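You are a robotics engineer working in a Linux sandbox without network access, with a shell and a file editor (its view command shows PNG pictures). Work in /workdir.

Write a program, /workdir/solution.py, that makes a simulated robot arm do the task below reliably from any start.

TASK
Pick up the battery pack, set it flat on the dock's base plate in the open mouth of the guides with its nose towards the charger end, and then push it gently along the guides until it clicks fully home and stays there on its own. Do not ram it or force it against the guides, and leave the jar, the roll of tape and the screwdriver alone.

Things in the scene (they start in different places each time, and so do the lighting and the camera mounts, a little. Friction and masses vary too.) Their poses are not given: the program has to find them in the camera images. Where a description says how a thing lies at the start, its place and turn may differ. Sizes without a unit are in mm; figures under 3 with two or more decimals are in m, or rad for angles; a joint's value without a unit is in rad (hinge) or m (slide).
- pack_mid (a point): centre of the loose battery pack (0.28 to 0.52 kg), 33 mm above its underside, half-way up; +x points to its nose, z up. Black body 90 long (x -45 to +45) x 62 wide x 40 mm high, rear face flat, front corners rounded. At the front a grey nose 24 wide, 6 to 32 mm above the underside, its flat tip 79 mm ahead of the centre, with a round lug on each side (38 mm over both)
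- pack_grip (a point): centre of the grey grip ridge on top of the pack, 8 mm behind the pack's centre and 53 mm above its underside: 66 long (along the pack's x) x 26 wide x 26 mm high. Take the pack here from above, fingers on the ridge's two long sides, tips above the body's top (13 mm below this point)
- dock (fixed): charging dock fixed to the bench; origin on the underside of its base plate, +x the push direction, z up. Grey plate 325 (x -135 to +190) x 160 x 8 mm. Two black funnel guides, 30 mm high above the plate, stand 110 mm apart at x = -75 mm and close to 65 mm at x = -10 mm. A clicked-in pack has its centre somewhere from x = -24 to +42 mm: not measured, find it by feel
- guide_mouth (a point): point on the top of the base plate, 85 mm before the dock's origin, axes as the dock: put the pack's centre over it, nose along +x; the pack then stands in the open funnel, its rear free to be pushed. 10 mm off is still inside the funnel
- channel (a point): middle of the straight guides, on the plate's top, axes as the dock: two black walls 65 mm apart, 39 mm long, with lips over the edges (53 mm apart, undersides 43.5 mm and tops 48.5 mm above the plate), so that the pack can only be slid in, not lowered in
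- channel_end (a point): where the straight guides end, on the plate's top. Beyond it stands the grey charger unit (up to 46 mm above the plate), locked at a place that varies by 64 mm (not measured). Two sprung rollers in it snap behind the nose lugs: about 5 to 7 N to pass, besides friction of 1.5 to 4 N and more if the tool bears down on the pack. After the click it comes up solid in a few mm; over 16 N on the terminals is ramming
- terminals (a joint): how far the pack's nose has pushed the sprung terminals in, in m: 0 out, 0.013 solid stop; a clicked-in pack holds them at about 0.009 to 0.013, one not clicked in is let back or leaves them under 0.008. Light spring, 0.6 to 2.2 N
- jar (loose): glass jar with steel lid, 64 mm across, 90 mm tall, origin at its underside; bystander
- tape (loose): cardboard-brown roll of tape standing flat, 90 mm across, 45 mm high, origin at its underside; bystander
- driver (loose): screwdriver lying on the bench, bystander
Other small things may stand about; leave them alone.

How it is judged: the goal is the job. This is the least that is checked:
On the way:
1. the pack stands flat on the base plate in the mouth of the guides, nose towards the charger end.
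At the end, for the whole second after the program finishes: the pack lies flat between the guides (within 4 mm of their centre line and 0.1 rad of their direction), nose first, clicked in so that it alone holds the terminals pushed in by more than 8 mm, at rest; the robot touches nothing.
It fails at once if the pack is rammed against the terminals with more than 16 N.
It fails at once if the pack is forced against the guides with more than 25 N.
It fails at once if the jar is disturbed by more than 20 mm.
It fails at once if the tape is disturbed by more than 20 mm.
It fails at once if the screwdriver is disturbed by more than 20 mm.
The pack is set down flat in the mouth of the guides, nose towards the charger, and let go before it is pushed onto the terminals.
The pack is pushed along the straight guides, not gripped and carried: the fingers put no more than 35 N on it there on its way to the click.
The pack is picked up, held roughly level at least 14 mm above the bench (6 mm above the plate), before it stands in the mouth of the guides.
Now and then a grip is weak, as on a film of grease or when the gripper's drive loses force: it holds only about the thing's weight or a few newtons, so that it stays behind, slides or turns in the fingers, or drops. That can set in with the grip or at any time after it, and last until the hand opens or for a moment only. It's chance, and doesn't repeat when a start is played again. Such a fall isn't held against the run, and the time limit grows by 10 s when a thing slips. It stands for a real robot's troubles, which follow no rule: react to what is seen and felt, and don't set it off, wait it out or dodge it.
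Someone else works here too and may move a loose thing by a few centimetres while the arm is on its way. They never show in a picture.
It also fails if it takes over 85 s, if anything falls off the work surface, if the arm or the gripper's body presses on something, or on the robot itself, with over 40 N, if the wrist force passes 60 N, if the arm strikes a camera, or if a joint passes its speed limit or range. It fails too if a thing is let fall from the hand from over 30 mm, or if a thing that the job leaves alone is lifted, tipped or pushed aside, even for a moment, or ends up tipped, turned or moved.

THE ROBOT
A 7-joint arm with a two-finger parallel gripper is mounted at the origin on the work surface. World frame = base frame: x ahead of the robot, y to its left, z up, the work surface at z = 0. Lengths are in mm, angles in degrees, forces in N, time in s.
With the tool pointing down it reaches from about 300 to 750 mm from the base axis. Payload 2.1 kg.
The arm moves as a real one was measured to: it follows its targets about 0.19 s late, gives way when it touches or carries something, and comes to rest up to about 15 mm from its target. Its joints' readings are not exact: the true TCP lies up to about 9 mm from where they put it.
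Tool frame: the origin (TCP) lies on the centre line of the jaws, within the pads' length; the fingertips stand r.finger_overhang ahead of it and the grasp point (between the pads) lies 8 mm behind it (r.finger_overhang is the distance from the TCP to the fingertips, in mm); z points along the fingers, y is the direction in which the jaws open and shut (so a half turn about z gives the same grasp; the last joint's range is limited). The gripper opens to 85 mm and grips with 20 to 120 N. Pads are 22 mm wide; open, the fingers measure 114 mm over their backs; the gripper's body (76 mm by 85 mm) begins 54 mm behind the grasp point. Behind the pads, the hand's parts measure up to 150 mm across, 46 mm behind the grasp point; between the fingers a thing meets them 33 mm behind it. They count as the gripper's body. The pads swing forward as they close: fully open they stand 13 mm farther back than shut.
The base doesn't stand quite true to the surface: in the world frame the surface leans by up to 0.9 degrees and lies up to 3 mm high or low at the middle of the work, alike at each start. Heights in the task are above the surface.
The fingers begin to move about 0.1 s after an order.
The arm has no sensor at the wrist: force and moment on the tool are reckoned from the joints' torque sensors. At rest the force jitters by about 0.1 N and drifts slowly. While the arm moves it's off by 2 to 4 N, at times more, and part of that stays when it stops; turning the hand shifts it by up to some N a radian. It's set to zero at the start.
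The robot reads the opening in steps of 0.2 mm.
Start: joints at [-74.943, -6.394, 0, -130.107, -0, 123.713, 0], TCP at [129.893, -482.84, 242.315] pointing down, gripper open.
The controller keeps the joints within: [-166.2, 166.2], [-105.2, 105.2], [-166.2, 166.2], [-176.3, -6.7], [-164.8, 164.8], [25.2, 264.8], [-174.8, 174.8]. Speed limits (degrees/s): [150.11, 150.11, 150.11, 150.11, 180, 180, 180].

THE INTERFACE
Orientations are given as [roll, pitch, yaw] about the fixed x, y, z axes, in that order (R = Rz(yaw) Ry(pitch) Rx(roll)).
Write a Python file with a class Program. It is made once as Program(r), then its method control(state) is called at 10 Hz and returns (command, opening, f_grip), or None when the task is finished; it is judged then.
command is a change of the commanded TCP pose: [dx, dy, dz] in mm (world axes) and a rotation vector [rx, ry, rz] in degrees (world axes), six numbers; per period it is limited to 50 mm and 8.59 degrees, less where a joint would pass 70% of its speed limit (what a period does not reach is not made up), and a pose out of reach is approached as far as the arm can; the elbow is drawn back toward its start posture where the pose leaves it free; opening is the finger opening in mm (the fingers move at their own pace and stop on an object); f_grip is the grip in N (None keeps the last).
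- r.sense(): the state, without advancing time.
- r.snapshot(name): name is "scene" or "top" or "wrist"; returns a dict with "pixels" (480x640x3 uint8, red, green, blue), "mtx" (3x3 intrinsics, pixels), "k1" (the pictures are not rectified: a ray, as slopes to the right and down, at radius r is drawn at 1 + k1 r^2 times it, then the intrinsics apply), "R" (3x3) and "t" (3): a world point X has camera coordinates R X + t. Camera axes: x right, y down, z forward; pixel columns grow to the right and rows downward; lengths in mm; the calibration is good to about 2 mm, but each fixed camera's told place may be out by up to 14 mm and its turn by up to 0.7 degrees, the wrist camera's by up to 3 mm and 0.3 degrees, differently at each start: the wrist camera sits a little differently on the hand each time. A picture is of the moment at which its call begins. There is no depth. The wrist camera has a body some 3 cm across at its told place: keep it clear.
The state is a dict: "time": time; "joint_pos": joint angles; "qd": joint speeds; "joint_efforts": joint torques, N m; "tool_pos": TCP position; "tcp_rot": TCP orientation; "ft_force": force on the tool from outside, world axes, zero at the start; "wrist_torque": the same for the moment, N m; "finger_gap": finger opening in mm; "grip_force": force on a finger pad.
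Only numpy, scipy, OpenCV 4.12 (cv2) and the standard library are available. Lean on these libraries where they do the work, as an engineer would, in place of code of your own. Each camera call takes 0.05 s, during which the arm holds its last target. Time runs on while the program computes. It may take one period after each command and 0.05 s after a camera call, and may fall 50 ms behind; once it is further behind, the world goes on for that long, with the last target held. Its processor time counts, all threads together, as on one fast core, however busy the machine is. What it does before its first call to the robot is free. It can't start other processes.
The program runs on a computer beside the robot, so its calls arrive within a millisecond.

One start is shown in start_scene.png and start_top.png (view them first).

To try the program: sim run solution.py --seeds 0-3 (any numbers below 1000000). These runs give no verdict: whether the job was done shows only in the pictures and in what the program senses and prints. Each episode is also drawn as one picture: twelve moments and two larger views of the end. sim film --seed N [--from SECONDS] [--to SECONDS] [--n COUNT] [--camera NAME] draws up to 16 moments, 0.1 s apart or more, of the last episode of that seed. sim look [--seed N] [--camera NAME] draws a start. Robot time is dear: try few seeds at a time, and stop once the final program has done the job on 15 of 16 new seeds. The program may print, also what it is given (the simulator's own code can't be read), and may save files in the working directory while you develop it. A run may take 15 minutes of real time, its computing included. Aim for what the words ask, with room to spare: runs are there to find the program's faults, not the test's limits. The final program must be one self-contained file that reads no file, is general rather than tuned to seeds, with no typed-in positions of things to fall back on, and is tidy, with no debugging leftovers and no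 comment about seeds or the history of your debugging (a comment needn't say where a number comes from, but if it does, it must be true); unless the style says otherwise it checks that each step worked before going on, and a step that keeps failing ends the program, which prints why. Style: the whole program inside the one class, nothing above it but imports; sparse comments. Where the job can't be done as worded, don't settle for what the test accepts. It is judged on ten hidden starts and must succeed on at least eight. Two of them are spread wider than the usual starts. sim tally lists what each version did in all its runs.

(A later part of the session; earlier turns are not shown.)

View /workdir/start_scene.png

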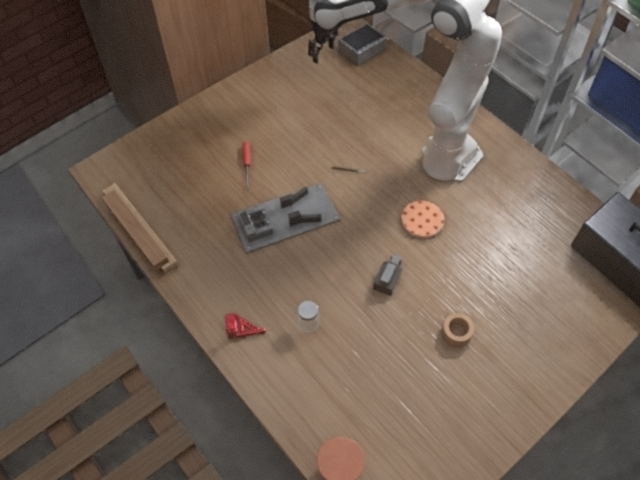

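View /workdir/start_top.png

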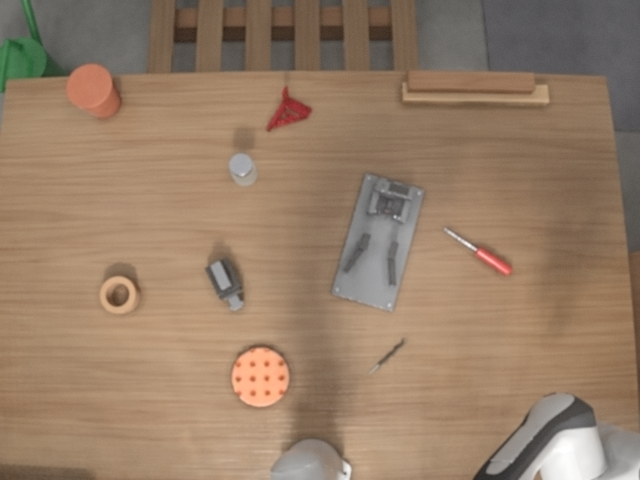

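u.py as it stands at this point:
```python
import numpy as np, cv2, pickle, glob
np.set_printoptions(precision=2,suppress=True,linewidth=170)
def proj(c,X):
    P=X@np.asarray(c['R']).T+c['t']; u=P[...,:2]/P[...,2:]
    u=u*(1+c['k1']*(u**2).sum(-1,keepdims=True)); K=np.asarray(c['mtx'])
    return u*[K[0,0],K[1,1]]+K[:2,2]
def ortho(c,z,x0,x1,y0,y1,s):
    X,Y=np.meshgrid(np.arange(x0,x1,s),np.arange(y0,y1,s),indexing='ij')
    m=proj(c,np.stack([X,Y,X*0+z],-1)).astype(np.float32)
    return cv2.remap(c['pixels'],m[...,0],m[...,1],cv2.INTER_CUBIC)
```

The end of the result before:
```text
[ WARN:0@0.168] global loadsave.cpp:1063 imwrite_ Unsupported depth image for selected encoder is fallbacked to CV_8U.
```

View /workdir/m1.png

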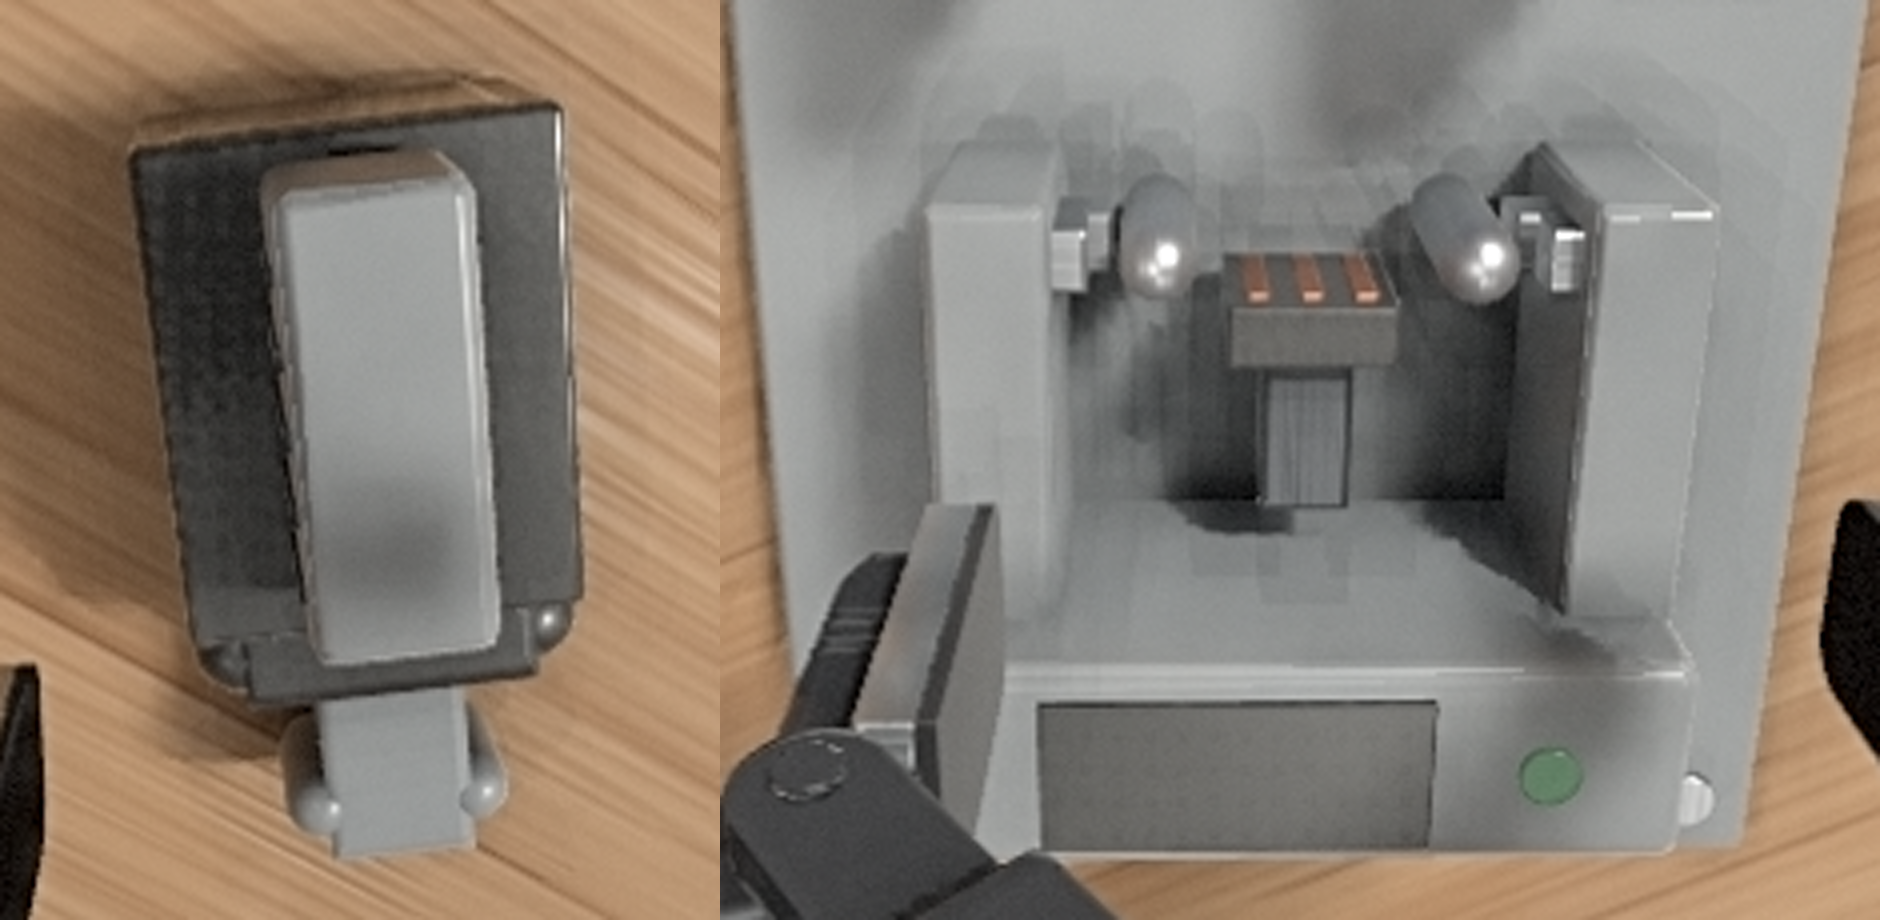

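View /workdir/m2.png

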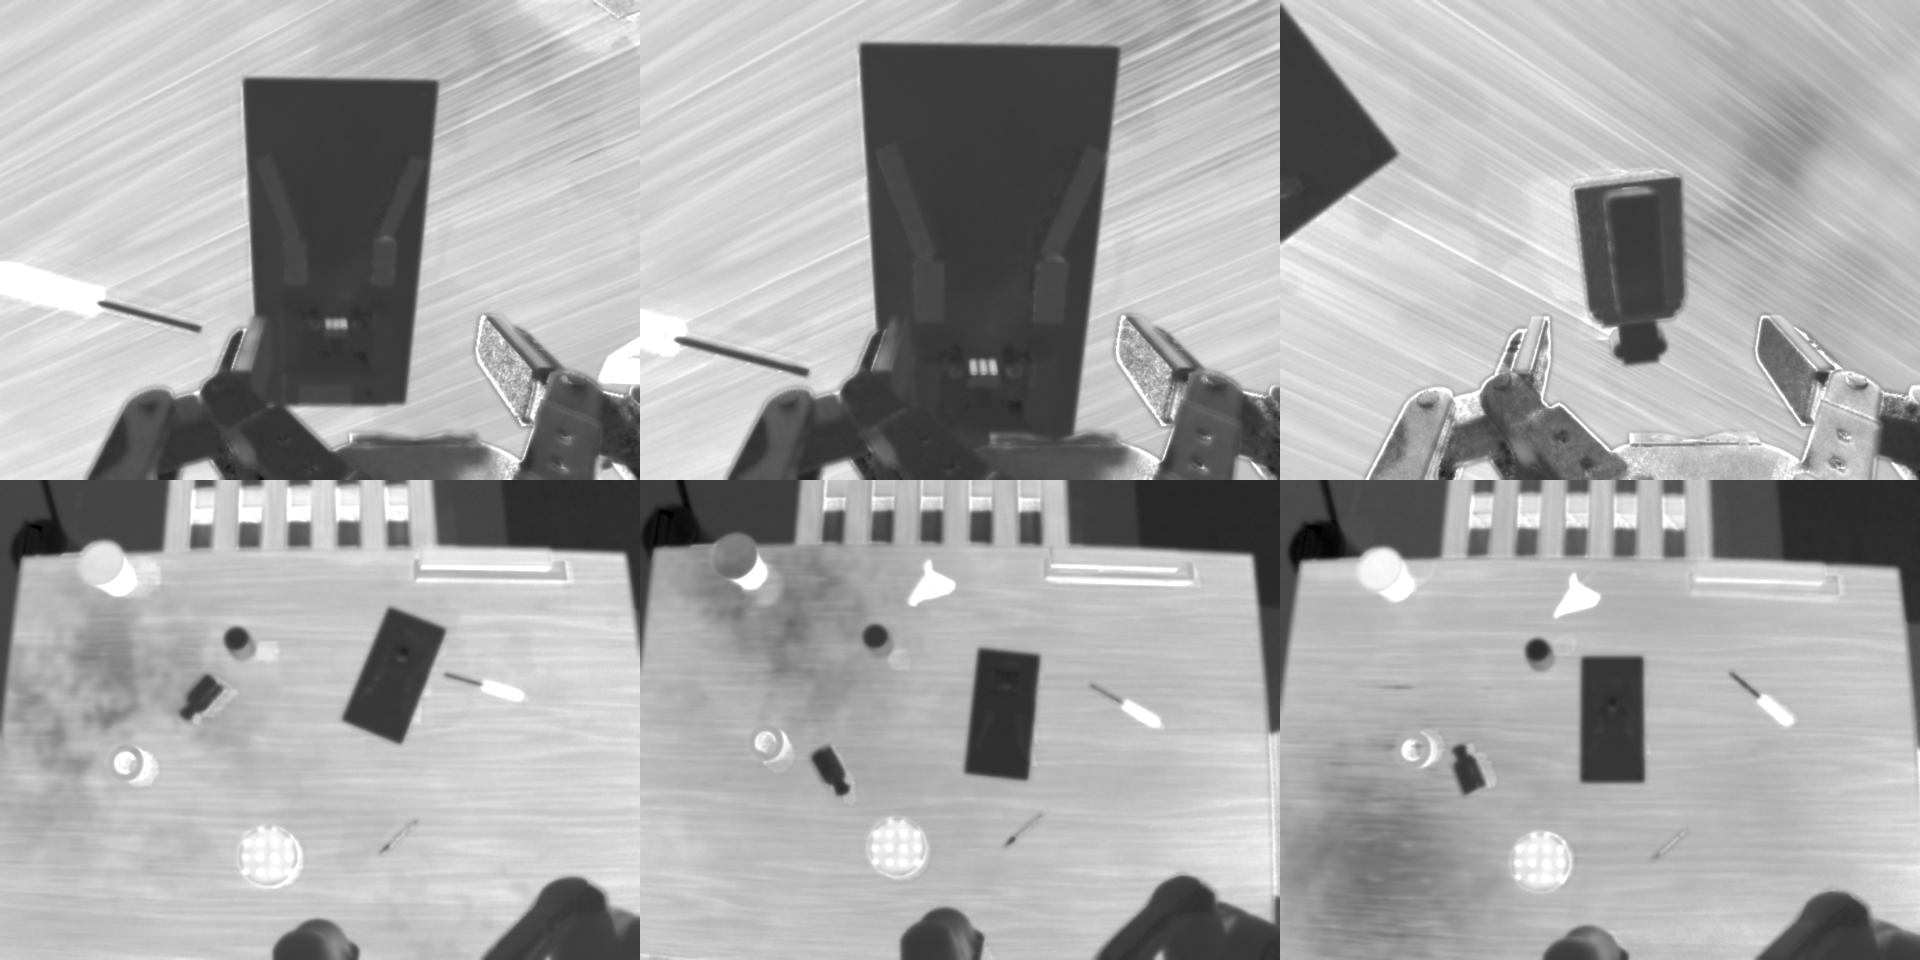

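```bash
cd /workdir; cat > v_part.py <<'E'
    # ---------------------------------------------------------------- vision

    def look(self, name):
        cam = dict(self.r.snapshot(name))
        rgb = cv2.GaussianBlur(cam["pixels"], (0, 0), 0.8).astype(np.float32)
        red, green, blue = cv2.split(rgb)
        cam["lum"] = cv2.log(red + green + blue + 45)
        cam["warm"] = (red - blue) / (red + blue + 10)
        cam["eye"] = -cam["R"].T @ cam["t"]
        cam["rows"] = self.finger_skyline() if name == "wrist" else np.full(640, 478)
        return cam

    def finger_skyline(self):
        """For each column of the wrist picture, the last row that the hand leaves free."""
        tool, cam = self.tool(), self.r_wrist
        half = self.state["finger_gap"] / 2
        rows = np.full(640, 368)
        rows[int(375 + 1.0 * 0):0] = 0
        return rows

    @staticmethod
    def pose(xyz, yaw=0.0):
        frame = np.eye(4)
        frame[:3, :3] = Rotation.from_euler("z", yaw, degrees=True).as_matrix()
        frame[:3, 3] = xyz
        return frame

    @staticmethod
    def apply(frame, points):
        return np.asarray(points, float) @ frame[:3, :3].T + frame[:3, 3]

    @staticmethod
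    def yaw(frame):
        return np.degrees(np.arctan2(frame[1, 0], frame[0, 0]))

    @staticmethod
    def tilt(frame):
        return np.degrees(np.arccos(min(1.0, abs(frame[2, 2]))))

    @staticmethod
    def wrap(angle):
        return (angle + 180) % 360 - 180

    @staticmethod
    def project(cam, points):
        seen = points @ cam["R"].T + cam["t"]
        ray = seen[..., :2] / np.maximum(seen[..., 2:], 1.0)
        ray = ray * (1 + cam["k1"] * np.minimum((ray ** 2).sum(-1, keepdims=True), 1.8))
        return (ray * np.diag(cam["mtx"])[:2] + cam["mtx"][:2, 2])

    @staticmethod
    def sample(image, pixels):
        return cv2.remap(image, pixels.astype(np.float32), None, cv2.INTER_LINEAR, borderMode=cv2.BORDER_REPLICATE)

    def overhead(self, cam, corner, shape, cell, z):
        """Brightness and greyness resampled on a level grid, rows along x and columns along y."""
        grid = np.moveaxis(np.indices(shape), 0, -1) * cell + corner
        pixels = self.project(cam, np.dstack([grid, np.full(shape, z)]))
        grey = np.clip((0.14 - self.sample(cam["warm"], pixels)) / 0.08, 0, 1)
        return self.sample(cam["lum"], pixels), grey

    @staticmethod
    def patch_mean(image, boxes, yaw, cell):
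        """Mean of the image over boxes (x0, x1, y0, y1) turned by yaw, about every cell."""
        reach = int(np.hypot(np.abs(boxes)[:, :2].max(), np.abs(boxes)[:, 2:].max()) / cell) + 1
        i, j = np.mgrid[-reach:reach + 1, -reach:reach + 1] * cell
        c, s = np.cos(np.radians(yaw)), np.sin(np.radians(yaw))
        x, y = c * i + s * j, c * j - s * i
        kernel = sum((x >= x0) & (x <= x1) & (y >= y0) & (y <= y1) for x0, x1, y0, y1 in boxes)
        return cv2.filter2D(image, -1, (kernel / kernel.sum()).astype(np.float32), borderType=cv2.BORDER_REPLICATE)

    def search(self, score, corner, cell, yaws, z):
        maps = np.array([score(yaw) for yaw in yaws])
        k, i, j = np.unravel_index(maps.argmax(), maps.shape)
        return self.pose([corner[0] + i * cell, corner[1] + j * cell, z], yaws[k]), maps[k, i, j]

    def search_dock(self, cam):
        corner, cell = np.array([150.0, -650.0]), 8.0
        lum, grey = self.overhead(cam, corner, (105, 163), cell, 15.0)

        def score(yaw):
            mean = lambda image, *boxes: self.patch_mean(image, boxes, yaw, cell)
            rim = mean(grey, (-155, 210, 84, 100), (-155, 210, -100, -84), (-155, -139, -84, 84), (194, 210, -84, 84))
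            contrast = mean(lum, (-125, -40, -30, 30)) - mean(lum, (-40, 25, 32, 48), (-40, 25, -48, -32),
                                                              (90, 150, -25, 25))
            return mean(grey, (-131, 186, -76, 76)) - rim + 0.3 * np.clip(contrast, -0.4, 0.4)

        return self.search(score, corner, cell, np.arange(-180, 180, 5), 0.0)

    def search_pack(self, cam, centre, reach, z, cell=4.0):
        corner = np.asarray(centre[:2]) - reach
        shape = tuple((2 * np.broadcast_to(reach, 2) / cell).astype(int))
        lum, grey = self.overhead(cam, corner, shape, cell, z + 38)
        top_lum, top_grey = self.overhead(cam, corner, shape, cell, z + 66)

        def score(yaw):
            mean = lambda image, *boxes: self.patch_mean(image, boxes, yaw, cell)
            ridge, nose = (-36, 20, -9, 9), (54, 76, -10, 10)
            shoulders = (-42, 38, 18, 28), (-42, 38, -28, -18), (34, 43, -18, 18)
            black = mean(lum, *shoulders)
            around = mean(lum, (-42, 70, 36, 46), (-42, 70, -46, -36), (-60, -50, -30, 30))
            steps = [np.clip(part - black, -0.5, 0.8) for part in (mean(top_lum, ridge), mean(lum, nose), around)]
            greyness = np.minimum(mean(top_grey, ridge), mean(grey, nose))
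            return (sum(steps) + 2 * np.min(steps, 0)) / 5 + 0.5 * (greyness - 1)

        return self.search(score, corner, cell, np.arange(-180, 180, 10), z)

    @staticmethod
    def box_edges(x0, x1, y0, y1, top, bottom, lum, warm, sides="fblr", inset=3, step=4):
        """Sample points on a box's outline: point, outward normal, foot height, and the expected outward contrast."""
        along_x, along_y = np.arange(x0 + inset, x1 - inset + 0.1, step), np.arange(y0 + inset, y1 - inset + 0.1, step)
        rim = {"f": [(x1, y, 1, 0) for y in along_y], "b": [(x0, y, -1, 0) for y in along_y],
               "l": [(x, y1, 0, 1) for x in along_x], "r": [(x, y0, 0, -1) for x in along_x]}
        return np.array([(x, y, top, nx, ny, 0, bottom, lum, warm) for side in sides for x, y, nx, ny in rim[side]])

    def match_edges(self, cam, model, frame, reach):
        """For each visible model edge, the strongest matching step across it in the picture."""
        points, normals = model[:, :3].copy(), model[:, 3:6]
        facing = ((self.apply(np.linalg.inv(frame), cam["eye"]) - points) * normals).sum(1) > 0
        points[facing, 2] = model[facing, 6]
        pixels = self.project(cam, self.apply(frame, points))
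        tangent = self.project(cam, self.apply(frame, points + np.cross(normals, [0, 0, 1]))) - pixels
        tangent /= np.linalg.norm(tangent, axis=1, keepdims=True) + 1e-9
        across = tangent[:, ::-1] * [1, -1]
        across *= np.sign(((self.project(cam, self.apply(frame, points + normals)) - pixels) * across).sum(1))[:, None]
        u, v = pixels.T
        visible = (u > 2) & (u < 637) & (v > 2) & (v < cam["rows"][np.clip(u, 0, 639).astype(int)])
        offsets = np.arange(-reach - 1, reach + 1.1, 0.5)
        strip = pixels[:, None] + offsets[None, :, None] * across[:, None]
        profile = sum(model[:, k:k + 1] * self.sample(cam[channel], strip + shift * tangent[:, None]) / 3
                      for k, channel in ((7, "lum"), (8, "warm")) for shift in (-1.5, 0, 1.5))
        rise, offsets = profile[:, 4:] - profile[:, :-4], offsets[2:-2]
        best = (rise * (1 - 0.4 * (offsets / reach) ** 2)).argmax(1)
        strong = visible & (rise[np.arange(len(best)), best] > 0.08) & (np.abs(offsets[best]) < reach)
        found = pixels + offsets[best][:, None] * across
        return points[strong], found[strong], across[strong], int(visible.sum())

    def fit(self, cams, model, prior, sigma, reaches=(14, 8, 4, 3)):
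        """Refine a pose on the model's edges; sigma (mm, degrees) ties it to the prior. Also gives the share matched."""
        def moved(x):
            frame = prior.copy()
            frame[:3, :3] = Rotation.from_rotvec(x[3:], degrees=True).as_matrix() @ prior[:3, :3]
            frame[:3, 3] += x[:3]
            return frame

        def misses(x):
            frame = moved(x)
            return np.concatenate([((self.project(cam, self.apply(frame, points)) - found) * across).sum(1)
                                   for cam, (points, found, across, _) in zip(cams, matches)])

        def residuals(x):
            miss = misses(x) / scale
            return np.r_[np.sign(miss) * np.sqrt(np.log1p(miss ** 2)) * scale / 2, x / sigma]

        x = np.zeros(6)
        for reach in reaches:
            matches, scale = [self.match_edges(cam, model, moved(x), reach) for cam in cams], reach / 4
            x = least_squares(residuals, x, method="lm", max_nfev=42, ftol=1e-3).x
        return moved(x), (np.abs(misses(x)) < 1.5).sum() / max(40, sum(match[3] for match in matches))
E
cat > vt.py <<'E'
from u import *
import time
src='''import cv2, numpy as np
from scipy.optimize import least_squares
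from scipy.spatial.transform import Rotation
class V:
'''+open('v_part.py').read()
exec(src); cv2.setNumThreads(1)
class FR:
    def snapshot(s,n): return s.c
v=V(); v.r=FR(); v.finger_skyline=lambda: np.r_[np.full(215,368),np.full(60,312),np.full(195,425),np.full(170,312)]
def L(c,n): v.r.c=c; return v.look(n)
B=v.box_edges
DOCK=np.vstack([B(-135,190,-80,80,8,8,0,3,step=7),B(-10,29,26.5,44.5,56.5,56.5,1,0,'fl'),B(-10,29,-44.5,-26.5,56.5,56.5,1,0,'fr')])
PLATE=B(-135,190,-80,80,8,8,0,3,step=7)
PACK=np.vstack([B(-45,37,-31,31,40,40,0.5,2,'blr'),B(-45,45,-23,23,40,40,1,1,'f',step=3),B(-41,25,-13,13,65,40,-1,0,step=3),B(45,79,-12,12,32,32,0,3,'f',step=2)])
def draw(c,M,F,im=None):
    im=cv2.resize(c['pixels'],None,fx=2,fy=2,interpolation=cv2.INTER_CUBIC) if im is None else im
    for p in v.project(c,v.apply(F,M[:,:3])): cv2.circle(im,tuple(int(round(2*a+.5)) for a in p),1,(0,255,0),-1)
    return im
def d(F): return F[:3,3],Rotation.from_matrix(F[:3,:3]).as_euler('xyz',degrees=True)
if __name__=='__main__':
    D=pickle.load(open(sorted(glob.glob('d/start*'))[1],'rb'))
    o=[]
    for i in range(1,13):
        c=L(dict(D['top'],pixels=cv2.imread(f'pics/look_{i}.png')[...,::-1].copy()),'top')
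        t=time.process_time(); F,s=v.search_dock(c); t1=time.process_time(); P,s2=v.search_pack(c,(550,0),np.array([350,600]),0); t2=time.process_time()
        F2,q=v.fit([c],PLATE,F,np.array([20,20,.1,.01,.01,5]),(6,3,2)); t3=time.process_time()
        print(i,d(F2),round(s,2),round(q,2),d(P),round(s2,2),np.diff([t,t1,t2,t3]))
        if i==1: F0,P0=F2,P
        o.append(draw(c,PACK,P,draw(c,DOCK,F2))[200:720,260:900])
    cv2.imwrite('m1.png',np.vstack([np.hstack(o[k:k+4]) for k in (0,4,8)])[...,::-1])
    _,I=pickle.load(open('d/p1.pkl','rb')); C=[L(i[0],'wrist') for i in I]
    o=[]
    for k in ([0],[1],[0,1],[0,1,2,3]):
        t=time.process_time();F,q=v.fit([C[j] for j in k],PLATE,F0,np.array([30,30,8,1,1,5]),(30,14,8,4,3)); print(k,d(F),q,time.process_time()-t)
    for k in (1,2): o.append(draw(C[k],DOCK,F))
    pickle.dump(F,open('d/F0.pkl','wb'))
    for k in (5,6):
        t=time.process_time();P,s=v.search_pack(C[k],P0[:2,3],150,0); t1=time.process_time()
        P2,q=v.fit([C[k]],PACK,P,np.array([10,10,8,1,1,8])); print(d(P),s,d(P2),q,t1-t,time.process_time()-t1); o.append(draw(C[k],PACK,P2))
    cv2.imwrite('m2.png',np.vstack([np.hstack(o[:2]),np.hstack(o[2:])])[...,::-1])
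E
OMP_NUM_THREADS=1 OPENBLAS_NUM_THREADS=1 python3 vt.py
```

View /workdir/m1.png

View /workdir/m2.png

```text
1 (array([ 640.51, -209.56,    0.  ]), array([ -0.  ,  -0.  , -25.75])) 1.12 1.0 (array([524.,  72.,   0.]), array([ 0.,  0., 40.])) 0.5 [0.45 0.85 0.01]
2 (array([689.25, -24.96,   0.  ]), array([-0.  , -0.  ,  6.42])) 1.11 1.0 (array([500., 192.,   0.]), array([ 0.,  0., 30.])) 0.5 [0.53 0.88 0.01]
3 (array([ 661.72, -210.23,    0.  ]), array([ -0.  ,  -0.  , -22.99])) 1.08 0.86 (array([636., 268.,   0.]), array([  0.,   0., 150.])) 0.28 [0.39 0.83 0.01]
4 (array([ 559.55, -134.02,    0.  ]), array([-0. , -0. , -6.4])) 1.09 1.0 (array([444., 296.,   0.]), array([   0.,    0., -150.])) 0.47 [0.45 0.71 0.01]
5 (array([574.53, -14.34,  -0.  ]), array([ -0.  ,   0.  , -21.37])) 1.11 1.0 (array([512., 376.,   0.]), array([ 0.,  0., 20.])) 0.48 [0.43 0.76 0.01]
6 (array([ 634.93, -146.71,   -0.  ]), array([  0.  ,   0.  , -15.49])) 1.11 1.0 (array([556., 188.,   0.]), array([ 0.,  0., 20.])) 0.45 [0.4  0.71 0.01]
7 (array([ 601.13, -135.78,    0.  ]), array([ -0.  ,  -0.  , -13.37])) 1.06 1.0 (array([428., 292.,   0.]), array([  0.,   0., 170.])) 0.4 [0.52 0.79 0.01]
8 (array([554.87, -48.67,   0.  ]), array([  0.  ,  -0.  , -19.26])) 1.1 1.0 (array([516., 148.,   0.]), array([   0.,    0., -180.])) 0.44 [0.42 0.74 0.01]
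9 (array([672.68,  46.98,   0.  ]), array([ 0.  , -0.  ,  0.31])) 1.08 1.0 (array([468., 164.,   0.]), array([ 0.,  0., 70.])) 0.56 [0.42 0.72 0.01]
10 (array([545.18, -59.13,   0.  ]), array([-0.  , -0.  ,  0.01])) 1.1 1.0 (array([420., 296.,   0.]), array([ 0.,  0., 20.])) 0.38 [0.51 0.74 0.01]
11 (array([ 598.19, -281.45,    0.  ]), array([ -0.  ,  -0.  , -18.74])) 1.09 0.99 (array([452., 316.,   0.]), array([  0.,   0., 100.])) 0.34 [0.45 0.73 0.01]
12 (array([ 673.32, -219.23,    0.  ]), array([ -0.  ,  -0.  , -24.48])) 1.11 1.0 (array([560., 144.,   0.]), array([   0.,    0., -130.])) 0.52 [0.42 0.7  0.01]
[0] (array([ 640.6 , -219.61,    1.71]), array([ -0.5 ,  -1.29, -25.14])) 0.9915966386554622 0.01856561900000031
[1] (array([ 640.06, -218.09,    0.3 ]), array([ -0.31,  -0.74, -24.93])) 1.0 0.019257038000001003
[0, 1] (array([ 640.01, -219.02,    1.5 ]), array([  0.04,  -1.38, -25.16])) 0.9712918660287081 0.030746713999999287
[0, 1, 2, 3] (array([ 639.84, -218.55,    0.25]), array([ -0.26,  -1.2 , -25.13])) 0.8295454545454546 0.06142967100000085
(array([526.,  66.,   0.]), array([ 0.,  0., 40.])) 0.52831256 (array([528.68,  70.13,  -2.49]), array([-0.7 , -0.64, 38.51])) 0.9259259259259259 0.18099241900000074 0.020759639999999635
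(array([522.,  66.,   0.]), array([ 0.,  0., 40.])) 0.48792663 (array([527.91,  71.37,  -2.12]), array([-0.78, -0.63, 38.54])) 0.9555555555555556 0.15718243699999945 0.012432773000000452
```

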